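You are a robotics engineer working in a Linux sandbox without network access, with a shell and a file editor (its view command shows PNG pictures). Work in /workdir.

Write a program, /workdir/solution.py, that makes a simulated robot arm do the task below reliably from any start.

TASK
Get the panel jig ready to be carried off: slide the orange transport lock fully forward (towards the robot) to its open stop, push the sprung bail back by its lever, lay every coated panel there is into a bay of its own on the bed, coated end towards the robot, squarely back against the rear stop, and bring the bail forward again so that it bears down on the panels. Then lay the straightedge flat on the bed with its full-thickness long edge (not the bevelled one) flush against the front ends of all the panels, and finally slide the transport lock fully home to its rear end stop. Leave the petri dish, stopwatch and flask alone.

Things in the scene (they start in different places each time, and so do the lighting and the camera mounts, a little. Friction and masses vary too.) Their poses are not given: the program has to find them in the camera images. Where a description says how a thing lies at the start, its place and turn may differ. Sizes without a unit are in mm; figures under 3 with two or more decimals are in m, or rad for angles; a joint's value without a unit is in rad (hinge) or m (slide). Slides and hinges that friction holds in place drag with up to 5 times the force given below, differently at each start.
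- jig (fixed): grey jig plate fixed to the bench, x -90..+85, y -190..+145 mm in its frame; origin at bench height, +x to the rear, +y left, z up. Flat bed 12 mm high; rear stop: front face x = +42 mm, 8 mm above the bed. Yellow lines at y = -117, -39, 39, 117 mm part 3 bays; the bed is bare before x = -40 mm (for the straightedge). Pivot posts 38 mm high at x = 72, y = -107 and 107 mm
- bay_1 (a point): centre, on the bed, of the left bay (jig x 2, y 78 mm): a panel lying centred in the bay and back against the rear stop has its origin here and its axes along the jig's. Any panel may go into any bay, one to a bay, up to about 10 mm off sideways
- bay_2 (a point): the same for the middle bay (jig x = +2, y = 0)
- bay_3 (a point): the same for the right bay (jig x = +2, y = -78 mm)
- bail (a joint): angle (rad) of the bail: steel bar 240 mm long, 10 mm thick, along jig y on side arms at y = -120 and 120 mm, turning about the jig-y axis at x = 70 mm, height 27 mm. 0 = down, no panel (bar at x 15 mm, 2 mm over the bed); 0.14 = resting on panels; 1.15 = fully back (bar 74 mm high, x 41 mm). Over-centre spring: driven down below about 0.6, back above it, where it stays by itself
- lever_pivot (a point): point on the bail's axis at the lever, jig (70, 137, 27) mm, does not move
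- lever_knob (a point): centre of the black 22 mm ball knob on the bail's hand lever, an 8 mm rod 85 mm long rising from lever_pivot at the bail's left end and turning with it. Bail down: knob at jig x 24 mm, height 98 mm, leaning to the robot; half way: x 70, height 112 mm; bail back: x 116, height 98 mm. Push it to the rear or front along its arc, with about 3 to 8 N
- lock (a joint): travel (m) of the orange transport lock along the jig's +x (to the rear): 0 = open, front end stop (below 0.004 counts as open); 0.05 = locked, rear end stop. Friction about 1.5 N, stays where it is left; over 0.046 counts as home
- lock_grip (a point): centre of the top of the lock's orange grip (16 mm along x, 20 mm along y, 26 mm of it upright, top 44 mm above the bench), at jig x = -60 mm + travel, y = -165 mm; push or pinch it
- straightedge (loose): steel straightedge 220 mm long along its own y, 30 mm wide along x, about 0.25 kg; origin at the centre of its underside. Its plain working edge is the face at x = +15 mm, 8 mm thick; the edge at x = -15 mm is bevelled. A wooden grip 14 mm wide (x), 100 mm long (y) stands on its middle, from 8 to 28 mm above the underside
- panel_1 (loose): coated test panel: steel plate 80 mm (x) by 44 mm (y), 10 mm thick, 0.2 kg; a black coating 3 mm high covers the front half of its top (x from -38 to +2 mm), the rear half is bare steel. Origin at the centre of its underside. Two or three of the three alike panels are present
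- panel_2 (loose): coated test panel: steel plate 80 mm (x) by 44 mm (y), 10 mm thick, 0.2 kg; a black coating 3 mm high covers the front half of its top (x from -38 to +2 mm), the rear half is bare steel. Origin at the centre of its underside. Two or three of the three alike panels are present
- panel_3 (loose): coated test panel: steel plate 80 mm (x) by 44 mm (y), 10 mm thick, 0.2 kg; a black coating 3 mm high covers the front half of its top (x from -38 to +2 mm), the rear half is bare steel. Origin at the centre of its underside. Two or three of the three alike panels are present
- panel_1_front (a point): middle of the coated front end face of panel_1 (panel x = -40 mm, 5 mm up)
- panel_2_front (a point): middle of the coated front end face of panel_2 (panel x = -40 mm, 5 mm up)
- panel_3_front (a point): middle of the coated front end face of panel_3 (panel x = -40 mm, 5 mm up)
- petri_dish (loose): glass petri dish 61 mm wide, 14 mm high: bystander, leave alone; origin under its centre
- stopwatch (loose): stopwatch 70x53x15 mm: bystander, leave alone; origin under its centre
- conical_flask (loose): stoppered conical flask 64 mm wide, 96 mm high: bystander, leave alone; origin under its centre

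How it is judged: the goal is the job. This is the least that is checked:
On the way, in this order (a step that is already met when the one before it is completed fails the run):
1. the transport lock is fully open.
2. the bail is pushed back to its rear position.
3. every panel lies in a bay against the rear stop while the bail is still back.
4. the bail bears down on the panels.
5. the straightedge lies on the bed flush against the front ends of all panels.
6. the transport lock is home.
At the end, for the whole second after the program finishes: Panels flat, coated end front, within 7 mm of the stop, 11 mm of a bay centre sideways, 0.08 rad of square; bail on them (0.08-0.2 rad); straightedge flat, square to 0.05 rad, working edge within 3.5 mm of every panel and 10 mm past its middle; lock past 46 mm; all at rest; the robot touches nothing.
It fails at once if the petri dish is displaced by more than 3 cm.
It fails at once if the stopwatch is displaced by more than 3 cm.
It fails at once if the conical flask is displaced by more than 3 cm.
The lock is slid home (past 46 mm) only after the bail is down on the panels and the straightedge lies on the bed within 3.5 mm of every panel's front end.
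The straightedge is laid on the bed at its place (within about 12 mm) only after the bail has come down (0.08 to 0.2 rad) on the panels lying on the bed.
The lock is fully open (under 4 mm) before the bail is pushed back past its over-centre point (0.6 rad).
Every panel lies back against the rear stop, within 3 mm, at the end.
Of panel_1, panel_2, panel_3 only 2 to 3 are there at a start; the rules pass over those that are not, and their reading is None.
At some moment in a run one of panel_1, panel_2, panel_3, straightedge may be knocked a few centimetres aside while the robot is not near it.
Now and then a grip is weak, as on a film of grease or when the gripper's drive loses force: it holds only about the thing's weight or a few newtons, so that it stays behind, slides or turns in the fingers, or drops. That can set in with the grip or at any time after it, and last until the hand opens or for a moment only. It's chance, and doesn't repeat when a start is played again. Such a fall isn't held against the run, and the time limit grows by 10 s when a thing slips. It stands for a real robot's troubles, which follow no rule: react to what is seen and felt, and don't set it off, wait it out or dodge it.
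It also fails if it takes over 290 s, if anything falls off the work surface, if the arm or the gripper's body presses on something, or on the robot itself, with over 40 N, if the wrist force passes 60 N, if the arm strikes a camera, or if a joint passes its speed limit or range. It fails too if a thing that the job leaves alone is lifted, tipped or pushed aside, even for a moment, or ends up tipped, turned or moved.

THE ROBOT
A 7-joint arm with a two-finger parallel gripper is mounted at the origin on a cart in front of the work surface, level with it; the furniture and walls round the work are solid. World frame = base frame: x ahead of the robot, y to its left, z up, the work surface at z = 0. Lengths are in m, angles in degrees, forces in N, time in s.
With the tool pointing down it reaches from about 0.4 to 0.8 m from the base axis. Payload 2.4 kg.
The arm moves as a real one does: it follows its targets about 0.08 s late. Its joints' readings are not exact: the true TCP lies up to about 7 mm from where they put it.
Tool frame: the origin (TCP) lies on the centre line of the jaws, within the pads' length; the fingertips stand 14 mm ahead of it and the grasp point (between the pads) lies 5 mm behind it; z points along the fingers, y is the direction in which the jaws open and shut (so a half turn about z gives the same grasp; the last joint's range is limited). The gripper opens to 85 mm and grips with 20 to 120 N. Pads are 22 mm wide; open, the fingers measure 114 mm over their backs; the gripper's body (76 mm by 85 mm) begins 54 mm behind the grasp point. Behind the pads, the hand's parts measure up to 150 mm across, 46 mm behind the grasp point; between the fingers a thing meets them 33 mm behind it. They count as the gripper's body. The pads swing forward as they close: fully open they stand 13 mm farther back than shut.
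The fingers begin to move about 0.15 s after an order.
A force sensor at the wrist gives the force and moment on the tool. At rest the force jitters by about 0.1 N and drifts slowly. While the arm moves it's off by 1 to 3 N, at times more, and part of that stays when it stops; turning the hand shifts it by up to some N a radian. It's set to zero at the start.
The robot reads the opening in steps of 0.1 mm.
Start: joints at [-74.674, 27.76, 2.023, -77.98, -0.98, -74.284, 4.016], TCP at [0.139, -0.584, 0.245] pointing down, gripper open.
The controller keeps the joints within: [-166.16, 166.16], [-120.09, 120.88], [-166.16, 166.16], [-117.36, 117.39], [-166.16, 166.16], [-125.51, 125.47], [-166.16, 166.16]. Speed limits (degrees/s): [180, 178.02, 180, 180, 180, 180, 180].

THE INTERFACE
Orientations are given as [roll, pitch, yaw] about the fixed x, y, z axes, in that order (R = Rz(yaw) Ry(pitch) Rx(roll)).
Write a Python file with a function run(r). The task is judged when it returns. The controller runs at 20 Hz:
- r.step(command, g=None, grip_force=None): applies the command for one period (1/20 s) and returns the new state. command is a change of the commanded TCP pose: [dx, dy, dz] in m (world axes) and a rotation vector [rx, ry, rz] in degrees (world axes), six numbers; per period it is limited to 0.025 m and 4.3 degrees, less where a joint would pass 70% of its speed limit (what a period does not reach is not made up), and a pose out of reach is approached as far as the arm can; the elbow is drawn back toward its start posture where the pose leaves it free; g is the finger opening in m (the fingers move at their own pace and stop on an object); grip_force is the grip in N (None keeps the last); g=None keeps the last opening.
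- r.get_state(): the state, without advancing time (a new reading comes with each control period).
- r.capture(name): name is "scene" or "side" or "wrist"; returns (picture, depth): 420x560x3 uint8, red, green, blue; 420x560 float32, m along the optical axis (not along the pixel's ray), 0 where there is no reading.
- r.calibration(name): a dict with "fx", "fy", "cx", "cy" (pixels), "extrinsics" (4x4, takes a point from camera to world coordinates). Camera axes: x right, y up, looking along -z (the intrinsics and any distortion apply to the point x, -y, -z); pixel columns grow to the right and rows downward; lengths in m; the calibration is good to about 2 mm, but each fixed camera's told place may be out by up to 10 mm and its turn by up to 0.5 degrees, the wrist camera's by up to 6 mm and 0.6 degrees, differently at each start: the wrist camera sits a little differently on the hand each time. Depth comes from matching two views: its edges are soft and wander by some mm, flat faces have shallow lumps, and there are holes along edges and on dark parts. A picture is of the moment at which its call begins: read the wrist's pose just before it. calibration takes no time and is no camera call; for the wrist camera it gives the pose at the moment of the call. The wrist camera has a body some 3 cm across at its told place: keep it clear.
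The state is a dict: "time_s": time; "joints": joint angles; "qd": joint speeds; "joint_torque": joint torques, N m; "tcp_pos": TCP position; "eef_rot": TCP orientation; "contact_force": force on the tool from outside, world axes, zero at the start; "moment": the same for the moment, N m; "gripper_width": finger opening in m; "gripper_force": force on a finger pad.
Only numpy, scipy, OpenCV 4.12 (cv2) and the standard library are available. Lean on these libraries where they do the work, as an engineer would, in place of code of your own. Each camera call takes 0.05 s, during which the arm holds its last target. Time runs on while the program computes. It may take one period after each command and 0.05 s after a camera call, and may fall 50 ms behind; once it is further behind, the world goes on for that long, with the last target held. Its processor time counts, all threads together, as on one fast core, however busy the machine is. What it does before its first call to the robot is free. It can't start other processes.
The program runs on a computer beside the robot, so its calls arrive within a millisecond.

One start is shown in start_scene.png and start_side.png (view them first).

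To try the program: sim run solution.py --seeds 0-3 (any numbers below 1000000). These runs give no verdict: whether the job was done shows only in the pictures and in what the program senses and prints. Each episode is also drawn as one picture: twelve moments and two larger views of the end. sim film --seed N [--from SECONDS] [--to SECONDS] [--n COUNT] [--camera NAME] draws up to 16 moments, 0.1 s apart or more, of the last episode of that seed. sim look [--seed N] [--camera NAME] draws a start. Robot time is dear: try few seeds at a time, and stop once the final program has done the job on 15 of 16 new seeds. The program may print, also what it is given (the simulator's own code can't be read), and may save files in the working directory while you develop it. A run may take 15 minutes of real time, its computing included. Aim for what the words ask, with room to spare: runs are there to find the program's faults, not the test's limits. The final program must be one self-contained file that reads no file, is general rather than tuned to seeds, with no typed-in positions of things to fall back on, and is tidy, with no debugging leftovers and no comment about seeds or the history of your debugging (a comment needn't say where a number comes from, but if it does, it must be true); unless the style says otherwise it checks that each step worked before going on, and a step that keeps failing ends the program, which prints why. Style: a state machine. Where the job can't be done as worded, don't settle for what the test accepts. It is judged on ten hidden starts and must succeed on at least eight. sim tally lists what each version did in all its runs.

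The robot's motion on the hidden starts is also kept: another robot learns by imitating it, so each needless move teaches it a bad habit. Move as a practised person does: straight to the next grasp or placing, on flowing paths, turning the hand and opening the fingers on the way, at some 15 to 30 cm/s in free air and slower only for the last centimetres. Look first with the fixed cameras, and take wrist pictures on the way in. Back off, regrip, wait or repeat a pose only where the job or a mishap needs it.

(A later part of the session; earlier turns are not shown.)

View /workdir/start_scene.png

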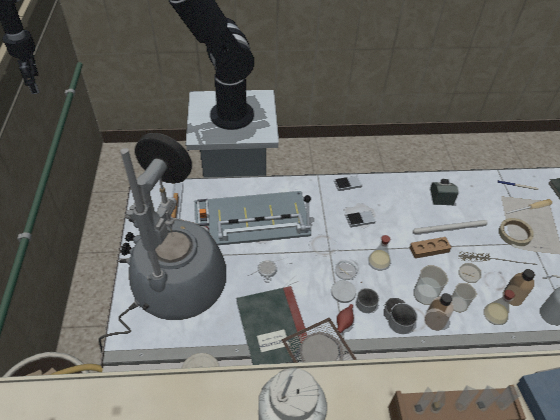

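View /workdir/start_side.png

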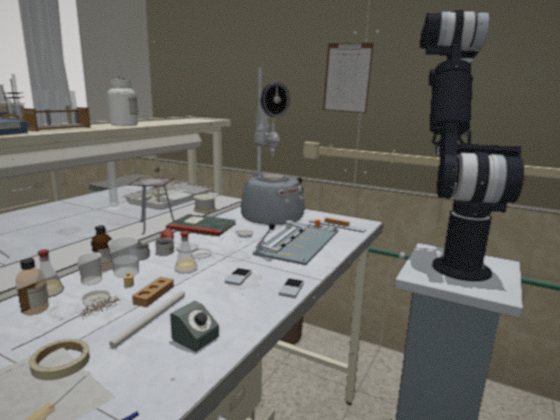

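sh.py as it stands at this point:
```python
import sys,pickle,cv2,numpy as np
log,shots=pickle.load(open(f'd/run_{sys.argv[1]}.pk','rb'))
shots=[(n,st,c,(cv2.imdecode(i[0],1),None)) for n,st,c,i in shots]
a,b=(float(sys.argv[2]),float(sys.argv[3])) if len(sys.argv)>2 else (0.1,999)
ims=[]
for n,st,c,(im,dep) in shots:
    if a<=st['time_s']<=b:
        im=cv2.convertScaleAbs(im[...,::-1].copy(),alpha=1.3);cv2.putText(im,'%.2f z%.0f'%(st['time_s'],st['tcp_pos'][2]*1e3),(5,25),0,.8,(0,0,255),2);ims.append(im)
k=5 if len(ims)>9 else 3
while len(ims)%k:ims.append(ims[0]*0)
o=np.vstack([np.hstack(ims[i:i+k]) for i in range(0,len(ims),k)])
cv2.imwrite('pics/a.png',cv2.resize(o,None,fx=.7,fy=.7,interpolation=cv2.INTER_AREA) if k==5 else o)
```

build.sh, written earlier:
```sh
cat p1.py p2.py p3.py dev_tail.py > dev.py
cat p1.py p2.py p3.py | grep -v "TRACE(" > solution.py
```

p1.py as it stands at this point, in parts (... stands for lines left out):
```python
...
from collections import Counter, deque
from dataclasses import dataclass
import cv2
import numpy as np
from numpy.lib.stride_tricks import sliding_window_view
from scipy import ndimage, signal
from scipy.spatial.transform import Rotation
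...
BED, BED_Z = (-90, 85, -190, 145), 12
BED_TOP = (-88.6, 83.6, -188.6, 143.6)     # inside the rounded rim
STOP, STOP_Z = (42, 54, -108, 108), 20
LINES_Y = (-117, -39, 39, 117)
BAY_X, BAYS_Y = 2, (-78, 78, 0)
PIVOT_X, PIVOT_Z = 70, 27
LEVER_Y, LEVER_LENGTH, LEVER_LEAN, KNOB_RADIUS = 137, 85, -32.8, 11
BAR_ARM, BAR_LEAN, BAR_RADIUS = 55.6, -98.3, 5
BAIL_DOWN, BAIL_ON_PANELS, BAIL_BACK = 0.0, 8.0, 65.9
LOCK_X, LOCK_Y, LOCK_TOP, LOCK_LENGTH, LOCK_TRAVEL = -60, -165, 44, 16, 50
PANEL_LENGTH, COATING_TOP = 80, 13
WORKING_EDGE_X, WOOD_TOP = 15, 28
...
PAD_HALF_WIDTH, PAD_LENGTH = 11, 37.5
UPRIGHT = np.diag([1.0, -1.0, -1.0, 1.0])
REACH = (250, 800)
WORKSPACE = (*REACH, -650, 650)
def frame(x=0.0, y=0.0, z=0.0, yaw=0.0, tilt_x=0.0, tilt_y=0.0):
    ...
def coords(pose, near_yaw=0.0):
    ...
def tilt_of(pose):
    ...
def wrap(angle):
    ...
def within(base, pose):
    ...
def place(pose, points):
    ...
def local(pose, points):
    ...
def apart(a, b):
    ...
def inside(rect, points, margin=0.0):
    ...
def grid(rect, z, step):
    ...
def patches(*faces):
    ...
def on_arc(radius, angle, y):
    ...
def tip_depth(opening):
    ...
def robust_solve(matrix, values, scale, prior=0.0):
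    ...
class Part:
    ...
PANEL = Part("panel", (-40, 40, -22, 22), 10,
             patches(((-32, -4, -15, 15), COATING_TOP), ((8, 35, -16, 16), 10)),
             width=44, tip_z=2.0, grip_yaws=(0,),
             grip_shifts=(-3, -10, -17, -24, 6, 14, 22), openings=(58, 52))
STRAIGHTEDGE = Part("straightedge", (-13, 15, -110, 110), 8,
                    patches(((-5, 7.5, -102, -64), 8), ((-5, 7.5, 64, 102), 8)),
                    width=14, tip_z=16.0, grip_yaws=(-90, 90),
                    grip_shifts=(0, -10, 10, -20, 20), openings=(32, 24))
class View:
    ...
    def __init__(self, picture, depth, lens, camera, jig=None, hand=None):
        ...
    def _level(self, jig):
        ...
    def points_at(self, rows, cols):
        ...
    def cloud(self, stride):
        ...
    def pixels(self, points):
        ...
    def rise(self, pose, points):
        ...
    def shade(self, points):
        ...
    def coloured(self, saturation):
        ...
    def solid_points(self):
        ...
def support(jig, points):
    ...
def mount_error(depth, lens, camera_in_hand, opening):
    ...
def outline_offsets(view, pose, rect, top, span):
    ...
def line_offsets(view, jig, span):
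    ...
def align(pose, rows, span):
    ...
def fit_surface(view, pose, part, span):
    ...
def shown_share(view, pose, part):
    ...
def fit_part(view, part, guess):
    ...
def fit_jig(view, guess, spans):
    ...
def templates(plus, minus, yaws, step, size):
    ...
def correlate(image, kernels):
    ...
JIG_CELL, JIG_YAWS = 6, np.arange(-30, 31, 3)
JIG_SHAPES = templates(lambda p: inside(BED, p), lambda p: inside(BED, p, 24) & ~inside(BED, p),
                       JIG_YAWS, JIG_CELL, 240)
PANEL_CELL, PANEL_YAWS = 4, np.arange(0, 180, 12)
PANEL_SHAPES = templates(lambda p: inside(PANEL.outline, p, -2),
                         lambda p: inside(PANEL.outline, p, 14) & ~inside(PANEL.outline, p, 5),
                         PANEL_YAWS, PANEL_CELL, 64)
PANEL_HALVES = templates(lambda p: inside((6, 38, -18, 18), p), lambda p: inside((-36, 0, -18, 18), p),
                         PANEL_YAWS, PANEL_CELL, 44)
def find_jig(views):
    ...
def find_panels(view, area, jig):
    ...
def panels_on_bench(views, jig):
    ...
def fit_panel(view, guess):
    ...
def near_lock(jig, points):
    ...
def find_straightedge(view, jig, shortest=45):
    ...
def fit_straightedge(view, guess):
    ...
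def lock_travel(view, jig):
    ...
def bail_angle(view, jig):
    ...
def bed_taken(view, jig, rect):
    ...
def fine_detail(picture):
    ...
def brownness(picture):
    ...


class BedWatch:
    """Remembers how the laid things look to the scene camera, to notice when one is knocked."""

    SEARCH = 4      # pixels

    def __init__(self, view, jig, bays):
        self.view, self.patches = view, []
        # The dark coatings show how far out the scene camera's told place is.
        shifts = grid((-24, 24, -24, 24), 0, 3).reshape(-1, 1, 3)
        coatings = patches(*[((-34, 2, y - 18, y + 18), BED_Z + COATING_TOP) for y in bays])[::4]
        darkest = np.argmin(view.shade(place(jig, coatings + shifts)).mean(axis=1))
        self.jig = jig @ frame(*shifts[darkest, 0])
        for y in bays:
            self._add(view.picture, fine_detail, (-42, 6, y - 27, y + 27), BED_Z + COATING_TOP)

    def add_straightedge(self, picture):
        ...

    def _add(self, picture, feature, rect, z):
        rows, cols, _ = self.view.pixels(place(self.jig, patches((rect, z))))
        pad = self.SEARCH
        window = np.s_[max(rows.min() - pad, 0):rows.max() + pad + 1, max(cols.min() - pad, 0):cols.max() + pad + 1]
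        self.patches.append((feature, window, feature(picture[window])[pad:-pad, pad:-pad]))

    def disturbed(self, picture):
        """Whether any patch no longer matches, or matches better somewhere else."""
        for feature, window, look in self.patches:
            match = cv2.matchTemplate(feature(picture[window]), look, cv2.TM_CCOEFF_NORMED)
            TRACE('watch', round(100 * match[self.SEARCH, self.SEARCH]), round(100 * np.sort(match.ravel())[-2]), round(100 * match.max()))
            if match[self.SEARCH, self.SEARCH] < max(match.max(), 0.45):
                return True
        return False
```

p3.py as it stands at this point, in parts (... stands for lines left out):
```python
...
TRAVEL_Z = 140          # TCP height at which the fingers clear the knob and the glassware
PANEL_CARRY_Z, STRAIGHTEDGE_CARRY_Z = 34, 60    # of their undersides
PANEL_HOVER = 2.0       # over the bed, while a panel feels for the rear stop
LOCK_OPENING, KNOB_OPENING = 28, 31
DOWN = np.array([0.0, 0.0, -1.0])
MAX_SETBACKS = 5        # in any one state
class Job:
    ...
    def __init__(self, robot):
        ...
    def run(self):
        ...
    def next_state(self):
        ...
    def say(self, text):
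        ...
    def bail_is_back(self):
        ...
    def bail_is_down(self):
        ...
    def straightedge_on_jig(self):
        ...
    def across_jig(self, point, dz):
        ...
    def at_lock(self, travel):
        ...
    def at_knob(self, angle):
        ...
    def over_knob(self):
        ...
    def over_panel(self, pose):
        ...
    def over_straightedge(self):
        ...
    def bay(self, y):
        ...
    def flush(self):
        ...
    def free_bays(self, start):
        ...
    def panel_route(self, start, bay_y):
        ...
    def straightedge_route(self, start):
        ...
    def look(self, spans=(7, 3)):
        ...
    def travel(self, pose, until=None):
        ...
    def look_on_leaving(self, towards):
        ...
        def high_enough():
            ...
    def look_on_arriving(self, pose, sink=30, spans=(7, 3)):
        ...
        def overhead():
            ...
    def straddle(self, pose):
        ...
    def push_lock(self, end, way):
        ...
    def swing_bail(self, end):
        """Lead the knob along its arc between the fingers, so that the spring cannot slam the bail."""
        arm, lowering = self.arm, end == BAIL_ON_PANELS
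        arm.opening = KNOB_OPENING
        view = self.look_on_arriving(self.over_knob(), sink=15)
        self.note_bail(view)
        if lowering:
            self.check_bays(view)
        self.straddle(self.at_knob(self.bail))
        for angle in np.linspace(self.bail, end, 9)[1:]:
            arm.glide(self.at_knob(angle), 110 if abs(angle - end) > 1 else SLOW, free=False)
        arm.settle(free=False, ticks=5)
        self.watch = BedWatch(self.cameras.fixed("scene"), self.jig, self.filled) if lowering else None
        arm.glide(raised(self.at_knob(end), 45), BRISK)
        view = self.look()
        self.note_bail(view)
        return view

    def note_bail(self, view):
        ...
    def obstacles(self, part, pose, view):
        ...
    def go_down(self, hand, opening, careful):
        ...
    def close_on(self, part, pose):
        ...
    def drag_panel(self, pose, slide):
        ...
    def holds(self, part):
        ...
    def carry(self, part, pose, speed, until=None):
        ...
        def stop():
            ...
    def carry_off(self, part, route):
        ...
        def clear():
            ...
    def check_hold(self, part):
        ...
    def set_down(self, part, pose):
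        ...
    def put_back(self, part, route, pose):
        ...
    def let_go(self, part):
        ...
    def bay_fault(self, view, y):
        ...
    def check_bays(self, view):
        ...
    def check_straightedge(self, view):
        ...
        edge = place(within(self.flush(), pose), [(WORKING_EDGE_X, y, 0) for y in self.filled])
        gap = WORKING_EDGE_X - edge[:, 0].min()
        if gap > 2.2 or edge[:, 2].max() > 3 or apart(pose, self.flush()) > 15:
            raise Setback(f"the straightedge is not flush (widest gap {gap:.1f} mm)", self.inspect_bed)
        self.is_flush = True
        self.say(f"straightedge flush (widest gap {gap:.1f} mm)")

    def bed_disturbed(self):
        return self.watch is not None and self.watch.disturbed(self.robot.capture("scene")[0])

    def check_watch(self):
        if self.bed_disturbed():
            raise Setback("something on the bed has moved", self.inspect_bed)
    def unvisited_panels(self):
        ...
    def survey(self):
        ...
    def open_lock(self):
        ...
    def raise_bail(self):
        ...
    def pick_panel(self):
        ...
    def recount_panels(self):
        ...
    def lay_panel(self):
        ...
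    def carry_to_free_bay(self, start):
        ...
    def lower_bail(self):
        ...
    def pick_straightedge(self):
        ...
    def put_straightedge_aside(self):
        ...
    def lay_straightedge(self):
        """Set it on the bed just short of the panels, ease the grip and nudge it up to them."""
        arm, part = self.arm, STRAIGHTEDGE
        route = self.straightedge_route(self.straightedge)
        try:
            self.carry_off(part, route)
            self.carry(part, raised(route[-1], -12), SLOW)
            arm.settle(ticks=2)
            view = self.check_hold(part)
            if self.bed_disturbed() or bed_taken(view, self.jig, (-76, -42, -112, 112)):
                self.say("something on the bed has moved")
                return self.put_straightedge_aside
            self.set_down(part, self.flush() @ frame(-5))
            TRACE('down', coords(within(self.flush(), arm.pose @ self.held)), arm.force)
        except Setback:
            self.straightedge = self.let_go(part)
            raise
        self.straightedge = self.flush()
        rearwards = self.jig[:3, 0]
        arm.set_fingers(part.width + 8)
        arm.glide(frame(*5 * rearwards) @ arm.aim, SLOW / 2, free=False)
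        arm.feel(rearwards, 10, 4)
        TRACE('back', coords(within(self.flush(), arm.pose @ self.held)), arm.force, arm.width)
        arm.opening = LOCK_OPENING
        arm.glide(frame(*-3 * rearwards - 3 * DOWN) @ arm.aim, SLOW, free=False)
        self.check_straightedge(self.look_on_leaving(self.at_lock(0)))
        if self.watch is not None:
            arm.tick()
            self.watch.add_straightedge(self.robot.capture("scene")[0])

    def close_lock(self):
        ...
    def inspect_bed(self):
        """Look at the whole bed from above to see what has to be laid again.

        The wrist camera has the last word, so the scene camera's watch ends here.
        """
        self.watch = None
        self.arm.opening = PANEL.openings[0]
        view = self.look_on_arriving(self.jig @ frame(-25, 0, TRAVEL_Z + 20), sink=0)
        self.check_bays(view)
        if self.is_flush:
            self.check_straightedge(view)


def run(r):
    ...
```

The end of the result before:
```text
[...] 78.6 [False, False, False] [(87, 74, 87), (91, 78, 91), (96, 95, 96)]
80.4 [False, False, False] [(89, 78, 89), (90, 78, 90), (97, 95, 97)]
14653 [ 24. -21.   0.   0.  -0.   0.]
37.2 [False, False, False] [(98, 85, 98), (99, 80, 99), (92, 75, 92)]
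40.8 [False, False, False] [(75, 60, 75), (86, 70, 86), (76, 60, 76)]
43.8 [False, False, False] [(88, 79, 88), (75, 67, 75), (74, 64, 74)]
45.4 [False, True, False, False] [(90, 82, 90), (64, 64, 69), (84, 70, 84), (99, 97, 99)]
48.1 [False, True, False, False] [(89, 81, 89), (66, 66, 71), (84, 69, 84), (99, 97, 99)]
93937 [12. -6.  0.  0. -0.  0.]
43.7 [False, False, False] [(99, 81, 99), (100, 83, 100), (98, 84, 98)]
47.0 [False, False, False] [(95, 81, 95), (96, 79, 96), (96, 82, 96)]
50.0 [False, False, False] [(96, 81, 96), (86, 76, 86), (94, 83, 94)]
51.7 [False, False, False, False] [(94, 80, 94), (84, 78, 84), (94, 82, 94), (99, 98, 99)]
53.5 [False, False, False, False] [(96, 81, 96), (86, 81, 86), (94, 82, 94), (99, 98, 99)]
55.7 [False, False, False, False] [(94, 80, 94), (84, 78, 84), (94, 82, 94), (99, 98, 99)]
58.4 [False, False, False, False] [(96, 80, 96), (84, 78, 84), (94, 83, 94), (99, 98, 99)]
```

```bash
cd /workdir; python3 - <<'E'
s=open('p1.py').read()
a=s.index('    def __init__(self, view, jig, bays):');b=s.index('    def disturbed')
s=s[:a]+'''    def __init__(self, view, jig, bays, with_straightedge):
        # The dark coatings show how far out the scene camera's told place is.
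        shifts = grid((-24, 24, -24, 24), 0, 3).reshape(-1, 1, 3)
        coatings = patches(*[((-34, 2, y - 18, y + 18), BED_Z + COATING_TOP) for y in bays])[::4]
        shift = shifts[np.argmin(view.shade(place(jig, coatings + shifts)).mean(axis=1))]
        regions = [(fine_detail, (-38, 6, y - 27, y + 27), COATING_TOP) for y in bays]
        if with_straightedge:
            regions.append((brownness, (-75, -31, -66, 66), WOOD_TOP))
        self.patches, pad = [], self.SEARCH
        for feature, rect, top in regions:
            rows, cols, _ = view.pixels(place(jig, patches((rect, BED_Z + top)) + shift))
            window = tuple(slice(max(index.min() - pad, 0), index.max() + pad + 1) for index in (rows, cols))
            self.patches.append((feature, window, feature(view.picture[window])[pad:-pad, pad:-pad]))

'''+s[b:]
s=s.replace("max(match.max(), 0.45)","max(match.max() - 0.05, 0.45)").replace("round(100 * np.sort(match.ravel())[-2]), ","")
open('p1.py','w').write(s)
s=open('p3.py').read()
s=s.replace('''        self.watch = BedWatch(self.cameras.fixed("scene"), self.jig, self.filled) if lowering else None
''','''        if lowering:
            self.start_watch()
''').replace('''        if self.watch is not None:
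            arm.tick()
            self.watch.add_straightedge(self.robot.capture("scene")[0])
''','''        arm.tick()
        self.start_watch()
''').replace('''    def bed_disturbed''','''    def start_watch(self):
        self.watch = BedWatch(self.cameras.fixed("scene"), self.jig, self.filled, self.is_flush)

    def bed_disturbed''')
s=s.replace('''        """Look at the whole bed from above to see what has to be laid again.

        The wrist camera has the last word, so the scene camera's watch ends here.
        """
''','''        """Look at the whole bed from above, overruling the scene camera, to see what is amiss."""
''')
open('p3.py','w').write(s)
E
sh build.sh; rm d/run_*; sim run dev.py --seeds 10-17 > o.txt; cat > f.sh <<'E'
grep -vE " (closed|down|back) \[| bay -?[0-9]+ \[| watch (100|[89][0-9]) |printed|drawn" ${1:-o.txt} | awk '!/ hold \[/ || $NF<55' | cut -c1-140
E
sh f.sh
```

```text
seed 10: ran (41.21 s, 0.51 s of it while the program computed)
  peaks (forces smoothed over 0.04 s; joint_speed as a share of its limit): {'wrist_N': 14.36, 'joint_speed': 0.53}
    KEY 40786
      0.0 s  found the jig and 2 panels
      6.1 s  lock open (-0.3 mm)
      9.8 s  bail back (66.0 degrees)
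          11.58 found [569.7 346.8   0.2  24.3  -0.3  -0. ] [-6.8 -4.8  0.2  0.3 -0.3  0.1]
          11.58 grasp 9.1 [-3.   0.  13.8  0.  -0.   0. ] 58
     17.0 s  panel seated in the bay at y = -78 mm
          18.63 found [533.7 432.6   0.3 -64.6  -0.    0.2] [ 2.6 -9.6  0.3  7.4 -0.2  0. ]
          18.63 grasp 41.5 [-3.   0.  13.8  0.  -0.  -0. ] 58
     23.6 s  panel seated in the bay at y = 78 mm
     26.9 s  bail down on the panels (8.5 degrees)
          28.98 found [ 463.9 -210.9    0.4   82.2   -0.2    0. ] 0.8
          28.98 grasp 34.7 [  0.   -0.   30.4 -90.    0.    0. ] 32
          35.42 edge [-0.4  0.4  0.2  0.1 -0.  -0.1]
     35.4 s  straightedge flush (widest gap 0.5 mm)
     39.6 s  lock home (50.5 mm)
     39.6 s  the jig is ready to be carried off
seed 11: ran (46.5 s, 0.55 s of it while the program computed)
  peaks (forces smoothed over 0.04 s; joint_speed as a share of its limit): {'wrist_N': 20.55, 'joint_speed': 0.53}
    KEY 39573
      0.0 s  found the jig and 2 panels
      5.5 s  lock open (0.7 mm)
      9.2 s  bail back (65.5 degrees)
          10.98 found [404.7 235.    0.5  35.    0.1   0.1] [ 7.8 10.8  0.5 11.   0.1  0. ]
          10.98 grasp 43.4 [-3.   0.  13.8  0.  -0.   0. ] 58
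     16.2 s  panel seated in the bay at y = -78 mm
          18.18 found [518.4 379.9   0.3 -30.7  -0.   -0. ] [-0.  10.9  0.3 -6.7 -0.  -0. ]
          18.18 grasp 43.9 [-3.  -0.  13.8  0.  -0.   0. ] 58
     23.5 s  panel seated in the bay at y = 78 mm
     26.8 s  bail down on the panels (8.5 degrees)
          28.53 found [ 567.1 -265.9    0.3   81.1    0.1   -0.1] 56.2
          28.53 grasp 8.5 [  0.   -0.   30.4 -90.    0.    0. ] 32
          30.58 hold None 12.2 60.3
     32.4 s  lay_straightedge: the straightedge has slipped in the fingers
          33.03 found [ 563.8 -265.6    0.4   80.8    0.4   -0.2] 1.9
          33.03 grasp 1.9 [ -0.   20.   30.4 -90.    0.    0. ] 32
          40.68 edge [ 0.1 -0.   0.2  0.1  0.   0.9]
     40.6 s  straightedge flush (widest gap 0.0 mm)
     44.9 s  lock home (50.2 mm)
     44.9 s  the jig is ready to be carried off
seed 12: ran (50.83 s, 0.47 s of it while the program computed)
  peaks (forces smoothed over 0.04 s; joint_speed as a share of its limit): {'wrist_N': 16.77, 'joint_speed': 0.53}
    KEY 03321
      0.0 s  found the jig and 3 panels
      6.0 s  lock open (0.3 mm)
      9.6 s  bail back (65.5 degrees)
          13.33 found [537.1 296.5   0.1 177.4  -0.5   0. ] [ 4.9 -6.5  0.1 -2.6  0.5 -0. ]
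          13.33 grasp 26.3 [-3.  -0.  13.8  0.   0.  -0. ] 58
     19.6 s  panel seated in the bay at y = -78 mm
          21.18 found [426.3 356.2   0.3  45.3  -0.2  -0.3] [-6.7 -1.1  0.3 -2.7 -0.3 -0. ]
          21.18 grasp 27.6 [-3.   0.  13.8  0.   0.   0. ] 58
     26.3 s  panel seated in the bay at y = 0 mm
          28.03 found [417.  452.1   0.3  10.9  -0.5   0.1] [-6.1 -4.8  0.3 -1.1 -0.5  0.2]
          28.03 grasp inf [-3.   0.  13.8  0.  -0.   0. ] 58
     33.2 s  panel seated in the bay at y = 78 mm
     36.4 s  bail down on the panels (8.5 degrees)
          38.48 found [ 475.  -269.4    0.4   82.8    0.1   -0. ] 0.7
          38.48 grasp 68.6 [  0.   -0.   30.4 -90.    0.    0. ] 32
          44.98 edge [ 0.1 -0.5  0.2  0.   0.   0.4]
     44.9 s  straightedge flush (widest gap -0.0 mm)
     49.1 s  lock home (49.8 mm)
     49.1 s  the jig is ready to be carried off
seed 13: ran (49.87 s, 0.57 s of it while the program computed)
  peaks (forces smoothed over 0.04 s; joint_speed as a share of its limit): {'wrist_N': 16.8, 'joint_speed': 0.49}
    KEY 82618
      0.0 s  found the jig and 3 panels
      5.6 s  lock open (0.7 mm)
      9.2 s  bail back (65.5 degrees)
          12.75 found [393.2 310.7   0.3 160.2   0.    0.1] [ 6.3 -2.3  0.3  4.2  0.  -0.1]
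          12.75 grasp inf [-3.  -0.  13.8  0.   0.  -0. ] 58
     18.9 s  panel seated in the bay at y = -78 mm
          21.15 found [431.1 482.6   0.3 -37.8  -0.    0. ] [-10.6   2.9   0.3  -1.8  -0.    0. ]
          21.15 grasp 53.6 [-3.   0.  13.8  0.  -0.   0. ] 58
     26.9 s  panel seated in the bay at y = 0 mm
     29.1 s  pick_panel: no panel is seen where one was expected
     31.2 s  lower_bail: the bail is not to be seen
     33.5 s  lower_bail: the bail is not to be seen
     35.6 s  lower_bail: the bail is not to be seen
          37.44 found [ 452.7 -283.6    0.5   91.    -0.3    0.1] 2.3
          37.44 grasp 43.0 [  0.   -0.   30.4 -90.    0.    0. ] 32
          44.04 edge [ 0.6 -0.2  0.1 -0.2  0.  -0.5]
     44.0 s  straightedge flush (widest gap -0.3 mm)
     48.1 s  lock home (50.6 mm)
     48.1 s  the jig is ready to be carried off
seed 14: ran (46.71 s, 0.61 s of it while the program computed)
  peaks (forces smoothed over 0.04 s; joint_speed as a share of its limit): {'wrist_N': 16.39, 'joint_speed': 0.52}
    KEY 41971
      0.0 s  found the jig and 2 panels
      6.0 s  lock open (0.6 mm)
      9.6 s  bail back (65.5 degrees)
          13.51 found [ 499.6  300.5    0.2 -163.2   -0.3   -0. ] [ 6.6  0.1  0.2  4.8  0.3 -0.1]
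          13.51 grasp 38.9 [-3.  -0.  13.8  0.   0.  -0. ] 58
     20.1 s  panel seated in the bay at y = -78 mm
          21.36 found [646.2 216.5   0.2  52.4  -0.1  -0.1] [-7.1  9.4  0.2 -7.6 -0.1  0.1]
          21.36 grasp 3.8 [-3.  -0.  13.8  0.   0.   0. ] 58
     26.9 s  panel seated in the bay at y = 78 mm
     30.2 s  bail down on the panels (8.5 degrees)
     31.9 s  pick_straightedge: the straightedge is not seen whole
     32.3 s  pick_straightedge: the straightedge is not seen whole
     32.6 s  pick_straightedge: the straightedge is not seen whole
     33.0 s  pick_straightedge: the straightedge is not seen whole
     33.3 s  pick_straightedge: the straightedge is not seen whole
          33.74 found [ 448.8 -193.7    0.4   90.3    0.3    0.1] 3.1
          33.74 grasp 26.7 [  0.   -0.   30.4 -90.    0.    0. ] 32
          40.84 edge [ 0.4 -0.3  0.1 -0.1 -0.   0.3]
     40.8 s  straightedge flush (widest gap -0.2 mm)
          42.54 watch 68 68
     45.0 s  lock home (50.3 mm)
          45.09 watch 72 72
     45.0 s  the jig is ready to be carried off
seed 15: ran (49.47 s, 0.37 s of it while the program computed)
  peaks (forces smoothed over 0.04 s; joint_speed as a share of its limit): {'wrist_N': 15.15, 'joint_speed': 0.53}
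    KEY 12177
      0.0 s  found the jig and 3 panels
      5.9 s  lock open (0.0 mm)
      9.6 s  bail back (66.0 degrees)
          10.82 found [436.  344.1   0.4 -89.3   0.2  -0.2] [-1.9  2.2  0.4 -5.3  0.2  0.2]
          10.82 grasp 41.2 [-3.   0.  13.8  0.  -0.  -0. ] 58
     16.2 s  panel seated in the bay at y = -78 mm
          17.87 found [551.  359.8   0.2  93.8   0.1   0.2] [-2.3 -0.7  0.2 -2.2  0.2 -0.1]
          17.87 grasp 22.7 [-3.  -0.  13.8  0.   0.   0. ] 58
     23.1 s  panel seated in the bay at y = 0 mm
          25.47 found [460.8 464.    0.3 167.4  -0.1   0.2] [ 0.7  2.2  0.3 -0.6  0.1 -0.1]
          25.47 grasp 52.0 [-3.  -0.  13.8  0.   0.  -0. ] 58
     31.7 s  panel seated in the bay at y = 78 mm
     35.0 s  bail down on the panels (8.5 degrees)
          36.97 found [ 462.2 -275.8    0.5   98.2    0.1    0.1] 0.5
          36.97 grasp 58.3 [  0.   -0.   30.4 -90.    0.    0. ] 32
          43.57 edge [-0.3  0.1  0.3  0.1  0.1  0.1]
     43.5 s  straightedge flush (widest gap 0.4 mm)
     47.9 s  lock home (49.9 mm)
     47.9 s  the jig is ready to be carried off
seed 16: ran (51.97 s, 0.37 s of it while the program computed)
  peaks (forces smoothed over 0.04 s; joint_speed as a share of its limit): {'wrist_N': 16.61, 'joint_speed': 0.53}
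    KEY 20681
      0.0 s  found the jig and 3 panels
      5.8 s  lock open (0.4 mm)
      9.5 s  bail back (65.5 degrees)
          10.88 found [505.1 285.    0.3  -0.6  -0.1   0.1] [-8.9  7.   0.3 -0.6 -0.1  0.1]
          10.88 grasp 42.7 [-3.  -0.  13.8  0.  -0.   0. ] 58
     16.2 s  panel seated in the bay at y = -78 mm
          18.43 found [393.1 364.8   0.3 174.7   0.1   0.1] [ 9.3 -0.9  0.3  6.7 -0.  -0.1]
          18.43 grasp 9.2 [-3.   0.  13.8  0.   0.  -0. ] 58
     24.7 s  panel seated in the bay at y = 0 mm
          27.38 found [ 430.2  449.3    0.3 -158.2   -0.    -0.1] [ 4.1 -9.8  0.3 -2.2  0.1  0. ]
          27.38 grasp inf [-3.  -0.  13.8  0.   0.  -0. ] 58
     34.0 s  panel seated in the bay at y = 78 mm
     37.3 s  bail down on the panels (8.5 degrees)
     39.2 s  pick_straightedge: the straightedge is not seen whole
          39.63 found [ 469.5 -271.8    0.4   95.3    0.5    0.1] 16.0
          39.63 grasp 55.9 [  0.   -0.   30.4 -90.    0.    0. ] 32
          46.23 edge [ 0.5  0.4  0.3 -0.2  0.1  0. ]
     46.2 s  straightedge flush (widest gap -0.3 mm)
     50.4 s  lock home (49.8 mm)
     50.4 s  the jig is ready to be carried off
seed 17: ran (42.2 s, 0.55 s of it while the program computed)
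  peaks (forces smoothed over 0.04 s; joint_speed as a share of its limit): {'wrist_N': 14.72, 'joint_speed': 0.5}
    KEY 91931
      0.0 s  found the jig and 2 panels
      5.7 s  lock open (0.9 mm)
      9.4 s  bail back (65.5 degrees)
          10.62 found [376.7 237.5   0.3 -57.8  -0.   -0.1] [-3.5  1.4  0.3 -9.8  0.  -0.1]
          10.62 grasp 62.1 [-3.   0.  13.8  0.  -0.  -0. ] 58
     15.9 s  panel seated in the bay at y = -78 mm
          17.47 found [543.5 309.8   0.2 -16.   -0.1   0. ] [-12.8   2.8   0.2   8.   -0.1  -0. ]
          17.47 grasp 62.1 [-3.   0.  13.8  0.  -0.   0. ] 58
     22.6 s  panel seated in the bay at y = 78 mm
     25.9 s  bail down on the panels (8.5 degrees)
          27.69 found [ 476.8 -261.3    0.3   91.1   -0.     0.1] 2.3
          27.69 grasp 33.5 [  0.   -0.   30.4 -90.    0.    0. ] 32
     29.6 s  lay_straightedge: the straightedge slipped out of the fingers
          29.99 found [ 476.1 -260.7    0.3   90.5   -0.3    0. ] 0.4
          29.99 grasp 32.1 [  0.   -0.   30.4 -90.    0.    0. ] 32
          36.44 edge [0.5 0.1 0.1 0.  0.  0.7]
     36.4 s  straightedge flush (widest gap -0.5 mm)
     40.6 s  lock home (50.0 mm)
     40.6 s  the jig is ready to be carried off
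8 run
```

```bash
cd /workdir; python3 sh.py 82618 26.5 36; cp pics/a.png pics/c1.png; python3 sh.py 82618 0 0.3; cp pics/a.png pics/c0.png; python3 sh.py 41971 31.5 32.7; cp pics/a.png pics/c2.png;  python3 sh.py 39573 28 35;cp pics/a.png pics/c3.png; python3 sh.py 20681 39 39.7; python3 -c "
import cv2,numpy as np
cv2.imwrite('pics/b.png',np.vstack([cv2.imread(f'pics/{n}.png') for n in ('c0','c2','a','c3')]))"
```

View /workdir/pics/c1.png

View /workdir/pics/b.png

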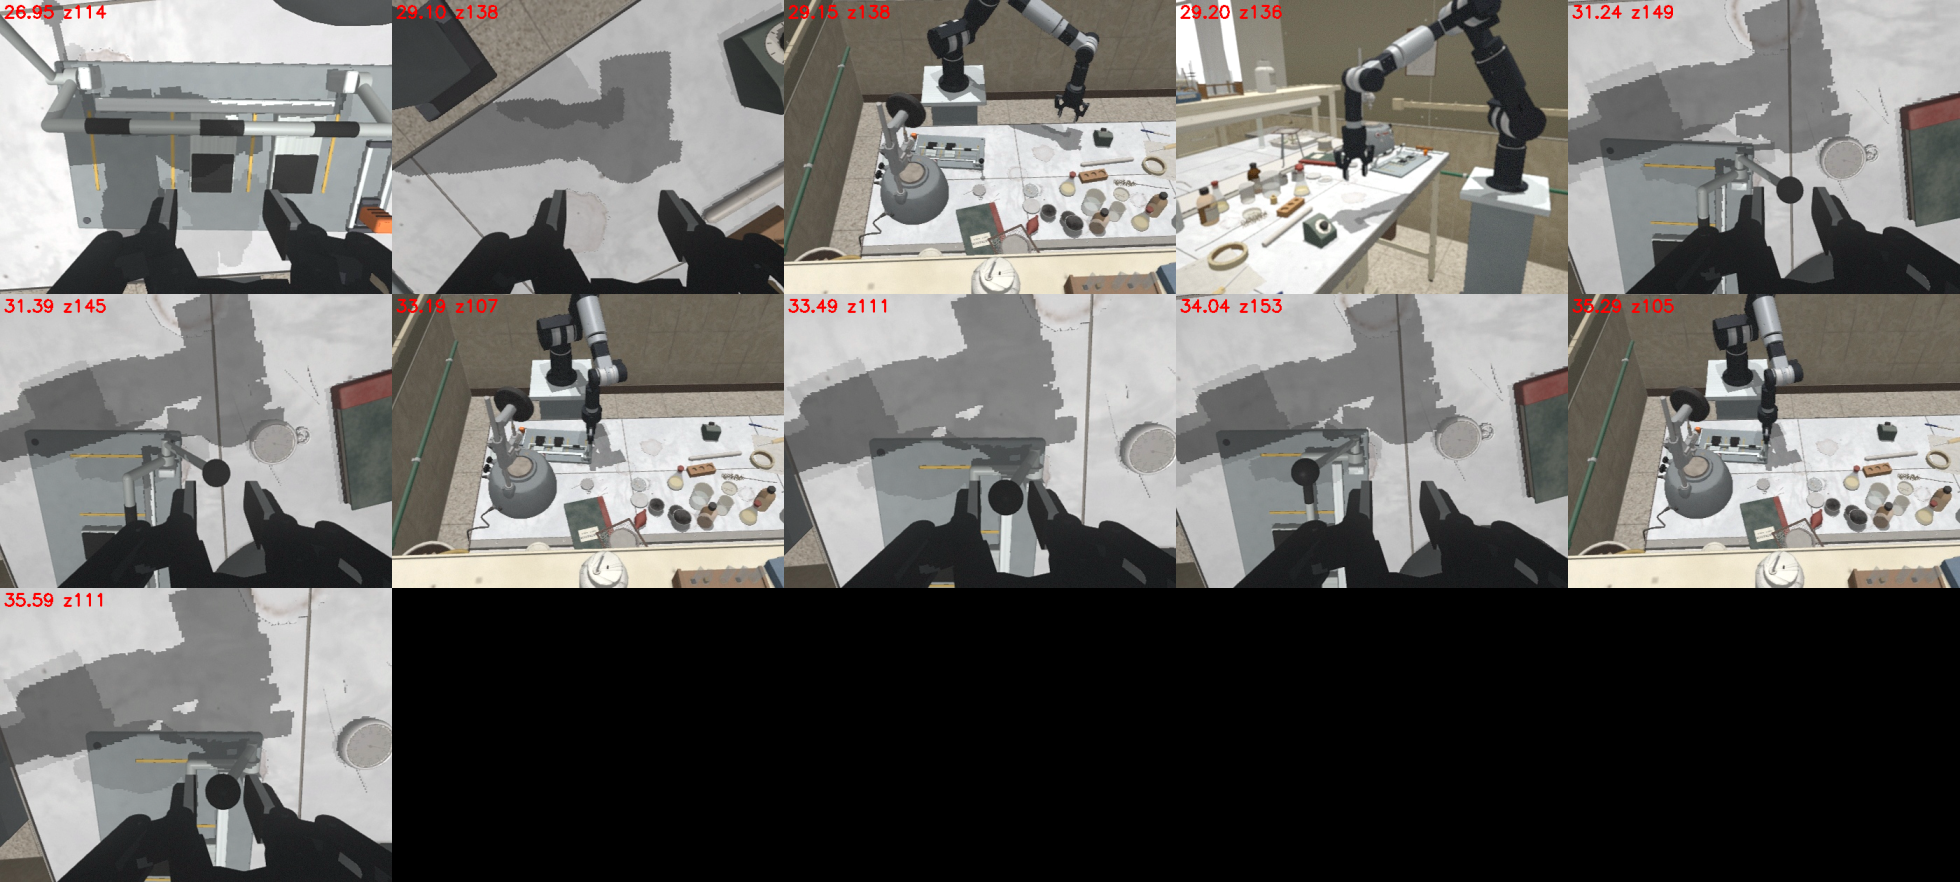

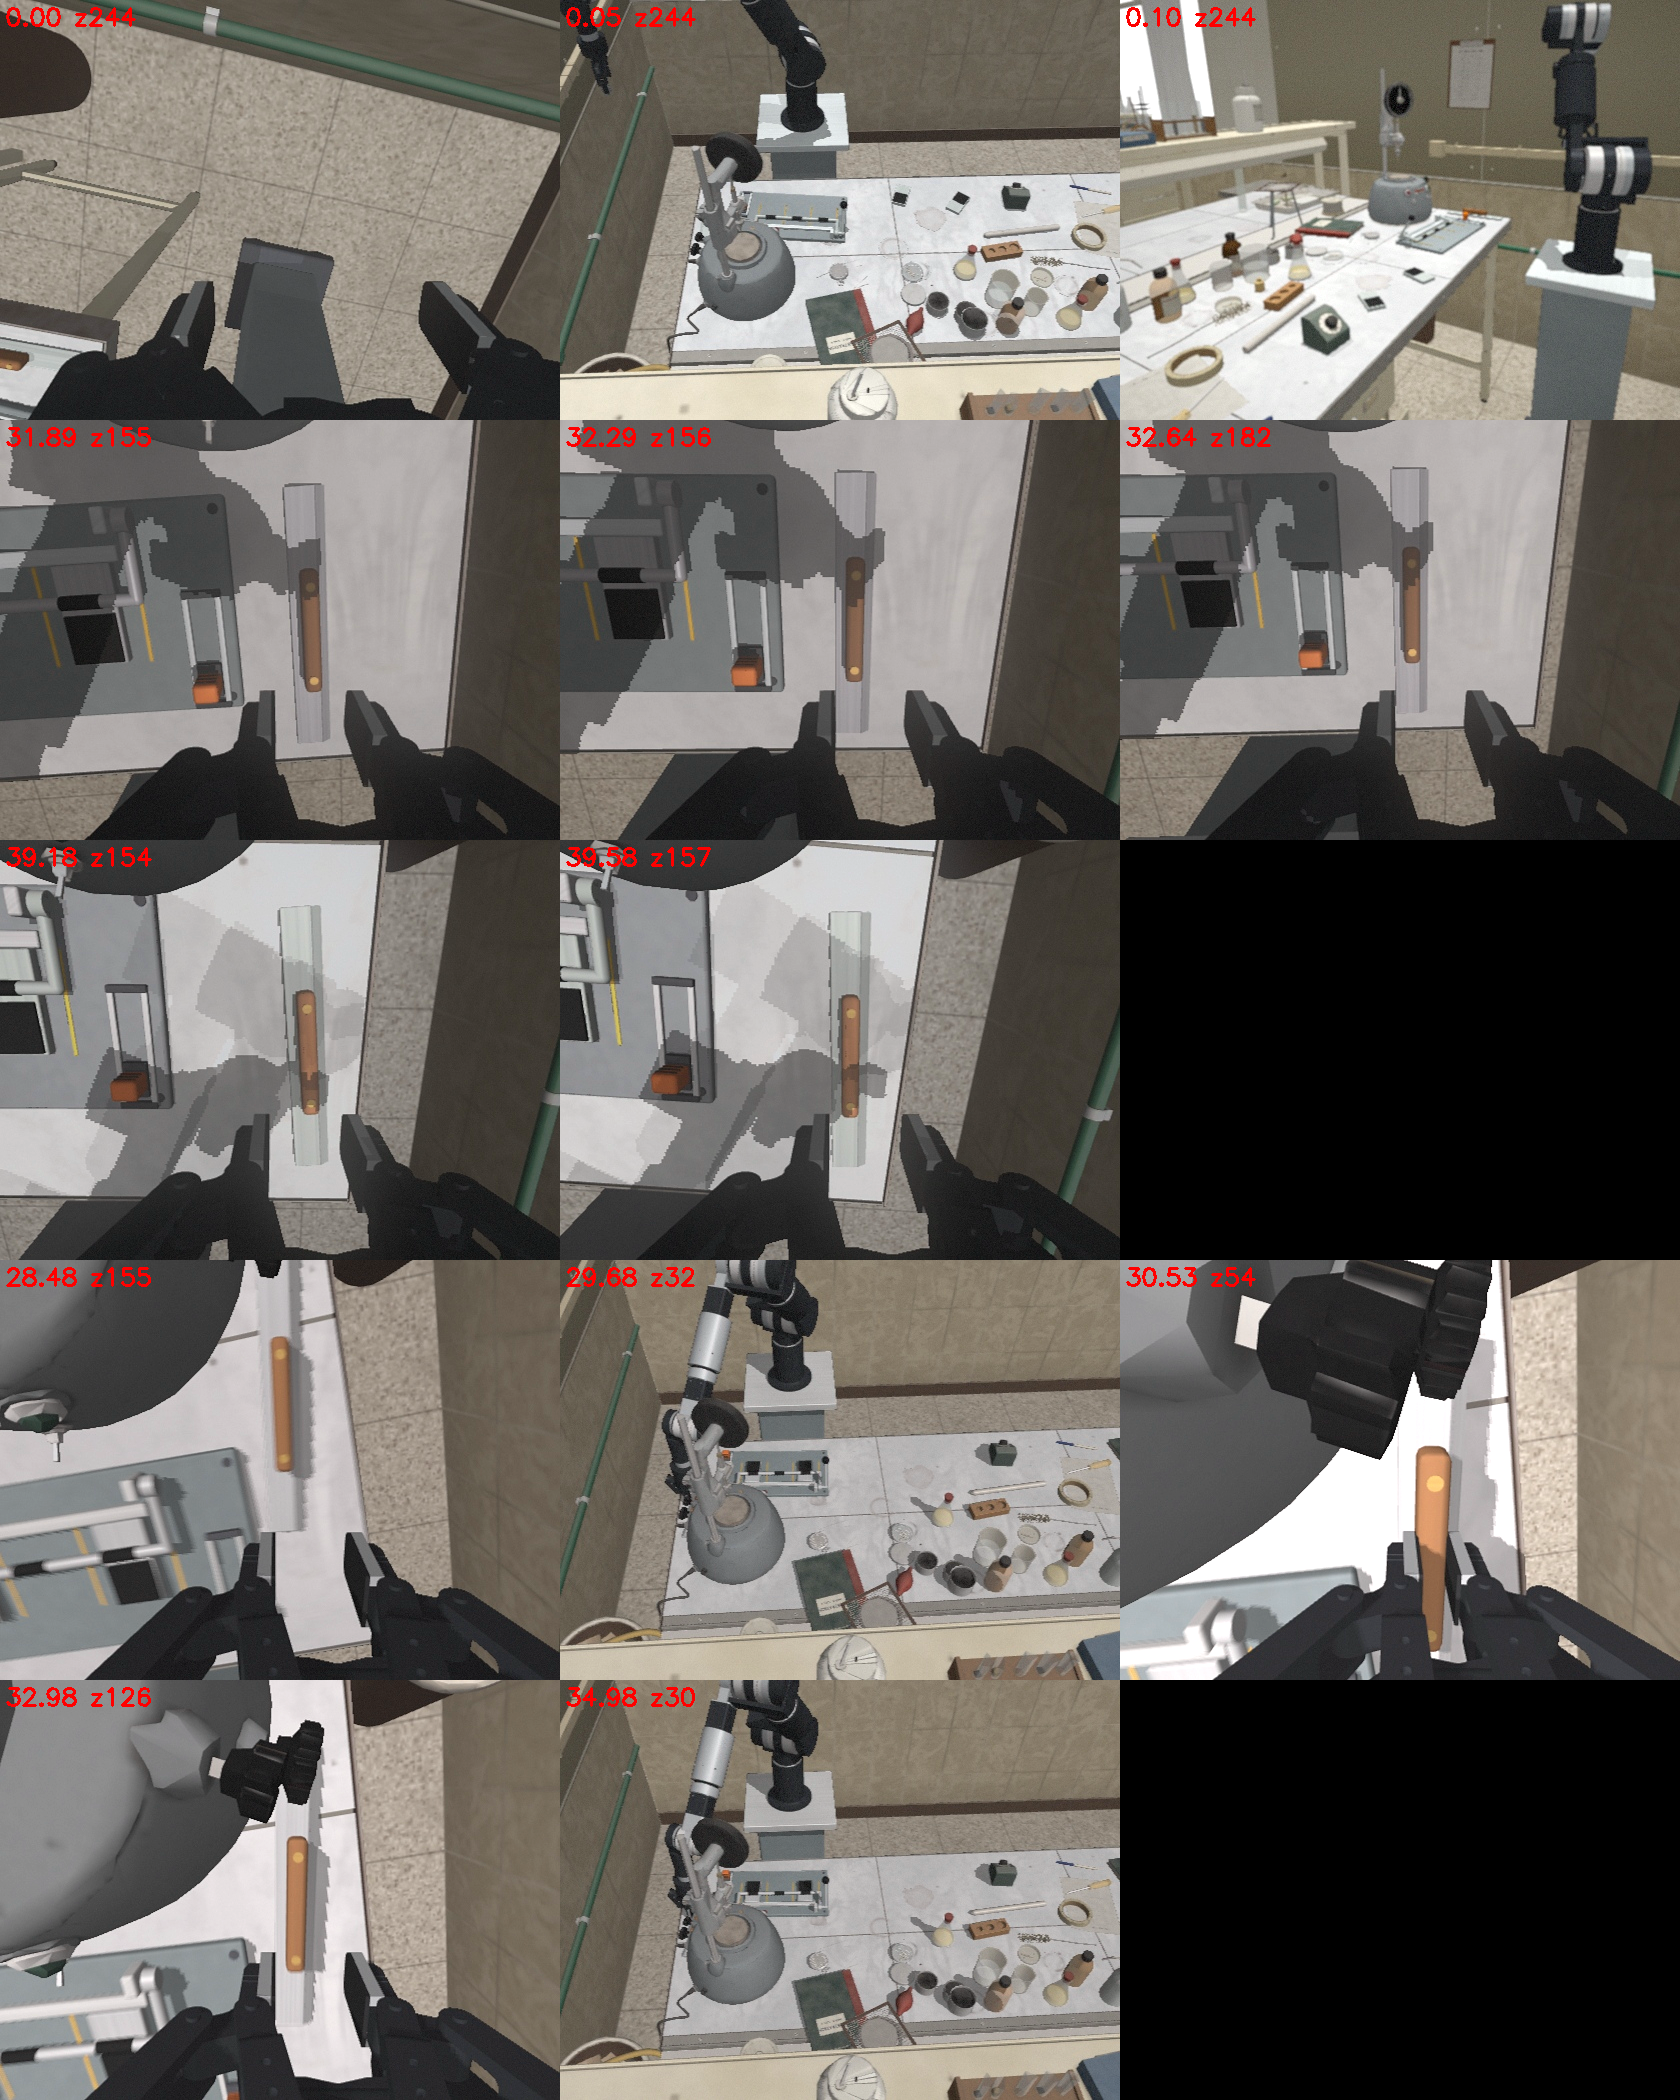

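```bash
cd /workdir; cat > ld.py <<'E'
import dev,pickle,glob
from dev import *
def mm(E): E=E.copy();E[:3,3]*=1000;return E
def hand(s):
    T=np.eye(4);T[:3,:3]=Rotation.from_euler('xyz',s['eef_rot'],degrees=True).as_matrix();T[:3,3]=s['tcp_pos']*1000;return T@UPRIGHT
dev.TRACE=lambda *a:None
def load(key):
    log,shots=pickle.load(open(f'd/run_{key}.pk','rb'))
    shots=[(n,st,c,(cv2.imdecode(i[0],1),cv2.imdecode(i[1],-1).astype('f4')/2e4)) for n,st,c,i in shots]
    n,st,c,i=shots[0];C=within(hand(st),mm(c['extrinsics']));C=frame(*-mount_error(i[1],c,C,85.4))@C
    F=[View(*s[3],s[2],mm(s[2]['extrinsics'])) for s in shots[1:3]];jig=find_jig(F);V=[]
    for n,st,c,i in shots[3:]:
        if n=='wrist':
            v=View(*i,c,hand(st)@C,jig,hand(st));v.t=st['time_s'];V.append(v)
            if len(V)==2: jig=fit_jig(v,jig,(22,8,3))
    return log,F,V,jig,C
keys=[f[6:11] for f in sorted(glob.glob('d/run_*'))]
E
cat > t6.py <<'E'
from ld import *
from scipy.spatial import cKDTree
A=[];R={}
for k in keys:
    R[k]=log,F,V,jig,C=load(k)
    for v in V:
        p=v.solid_points();A.append(p[inside((530,800,-330,30),p)&(p[:,2]>100)&(p[:,2]<230)])
A=np.vstack(A);t=cKDTree(A);A=A[t.query(A,8)[0][:,-1]<3];t=cKDTree(A)
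for y in range(-300,20,20): print(y,[int(A[m,0].min()) if (m:=(abs(A[:,1]-y)<10)&(abs(A[:,2]-z)<10)).any() else None for z in range(110,200,20)])
for k,(log,F,V,jig,C) in R.items():
    cam=np.array([(hand(s)@C)[:3,3] for c,g,s in log]);d=t.query(cam)[0];i=np.argmin(d);print(k,coords(jig)[[0,1,3]],'cam dist',round(d[i]),log[i][2]['time_s'],cam[i])
    print('   ',[(round(float(s),2),coords(p)[[0,1,3]].round().tolist()) for v in F for s,p in find_panels(v,WORKSPACE,None) if s>.88])
    for v in V:
        if v.hand[1,3]<-150 and v.hand[2,3]>120 and abs(coords(v.hand)[3])<30:
            L=[n for n in range(70,100,2) if find_straightedge(v,jig,n) is not None];g=find_straightedge(v,jig)
            pose=fit_surface(v,g,STRAIGHTEDGE,6);strip=patches(((10,12.5,-102,-64),8),((10,12.5,64,102),8))
            print('     se len',max(L,default=0),[round(float(np.nanmean(x[abs(x)<10])),2) for x in (v.rise(c,strip) for c in(pose,pose@frame(yaw=180)))],fit_straightedge(v,g) is not None)
E
python3 t6.py
```

```text
-300 [None, None, None, None, None]
-280 [642, None, None, None, None]
-260 [644, None, 647, None, None]
-240 [631, 641, 651, None, None]
-220 [612, 619, 633, None, None]
-200 [601, 607, 618, None, None]
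-180 [593, 598, 609, None, None]
-160 [589, 587, 603, None, None]
-140 [570, 590, 604, None, None]
-120 [591, 593, 605, None, None]
-100 [594, 597, 609, None, None]
-80 [602, 606, 618, None, None]
-60 [607, 618, None, None, None]
-40 [636, None, None, None, None]
-20 [None, None, None, None, None]
0 [None, None, None, None, None]
03321 [493.   54.2   2.7] cam dist 75 18.9833 [572.2  -4.9 149.3]
    [(1.33, [542.0, 290.0, -180.0]), (1.19, [418.0, 446.0, 12.0]), (1.02, [426.0, 346.0, 36.0]), (1.3, [422.0, 458.0, 12.0]), (1.18, [542.0, 306.0, -180.0]), (1.16, [434.0, 358.0, 48.0])]
     se len 90 [-1.35, -0.1] True
12177 [482.8  37.2  -6.1] cam dist 76 15.6167 [550.5 -37.9 151.3]
    [(1.35, [558.0, 358.0, 96.0]), (1.32, [442.0, 346.0, -84.0]), (1.24, [474.0, 466.0, 156.0]), (1.38, [550.0, 362.0, 96.0]), (1.34, [462.0, 466.0, 168.0]), (1.33, [434.0, 342.0, -84.0])]
     se len 90 [-2.86, -0.26] True
20681 [502.   33.    0.8] cam dist 52 15.5833 [582.7 -29.7 150.6]
    [(1.22, [398.0, 370.0, -180.0]), (1.16, [434.0, 462.0, -156.0]), (1.1, [514.0, 290.0, 0.0]), (1.36, [438.0, 442.0, -156.0]), (1.35, [402.0, 362.0, 168.0]), (1.28, [514.0, 278.0, 0.0])]
     se len 0 [-2.22, -0.78] True
     se len 90 [-1.45, -0.18] True
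39573 [461.5 -29.8  -1.9] cam dist 11 32.3833 [ 650.3 -261.7  159.7]
    [(1.32, [514.0, 370.0, -24.0]), (1.3, [402.0, 222.0, 24.0]), (0.98, [418.0, 238.0, 48.0]), (0.89, [530.0, 390.0, 0.0])]
     se len 90 [-2.15, 0.2] True
     se len 90 [-1.2, 0.93] True
40786 [500.9 133.5  -1.9] cam dist 71 30.025 [ 546.9 -209.9  160.6]
    [(1.08, [542.0, 438.0, -72.0]), (1.0, [538.0, 442.0, -60.0]), (1.0, [574.0, 354.0, 24.0])]
     se len 90 [-1.51, 0.01] True
41971 [472.1  55.9  -0.2] cam dist 67 35.7917 [ 529.6 -176.5  158.2]
    [(1.1, [494.0, 306.0, -168.0]), (1.03, [642.0, 218.0, 60.0]), (1.25, [506.0, 302.0, -168.0]), (1.06, [658.0, 218.0, 60.0])]
     se len 72 [-2.17, -0.34] True
     se len 0 [-3.37, 0.05] True
     se len 0 [-3.0, 0.16] True
     se len 0 [-2.25, -0.54] True
     se len 82 [-2.19, -0.09] True
     se len 88 [-2.08, -0.61] True
82618 [479.1 -11.5  -5.5] cam dist 58 18.35 [552.6 -79.  149.3]
    [(1.25, [406.0, 498.0, 156.0]), (1.12, [394.0, 314.0, 168.0]), (1.29, [438.0, 474.0, -36.0]), (1.2, [398.0, 306.0, 156.0])]
     se len 90 [-1.99, -0.34] True
91931 [491.   -1.3  -1.7] cam dist 54 15.2667 [563.4 -65.5 150.2]
    [(1.33, [554.0, 302.0, -24.0]), (1.11, [390.0, 230.0, -60.0]), (1.24, [378.0, 234.0, -48.0]), (1.13, [542.0, 302.0, -24.0])]
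     se len 90 [-1.4, 0.06] True
     se len 90 [-1.36, 0.48] True
```

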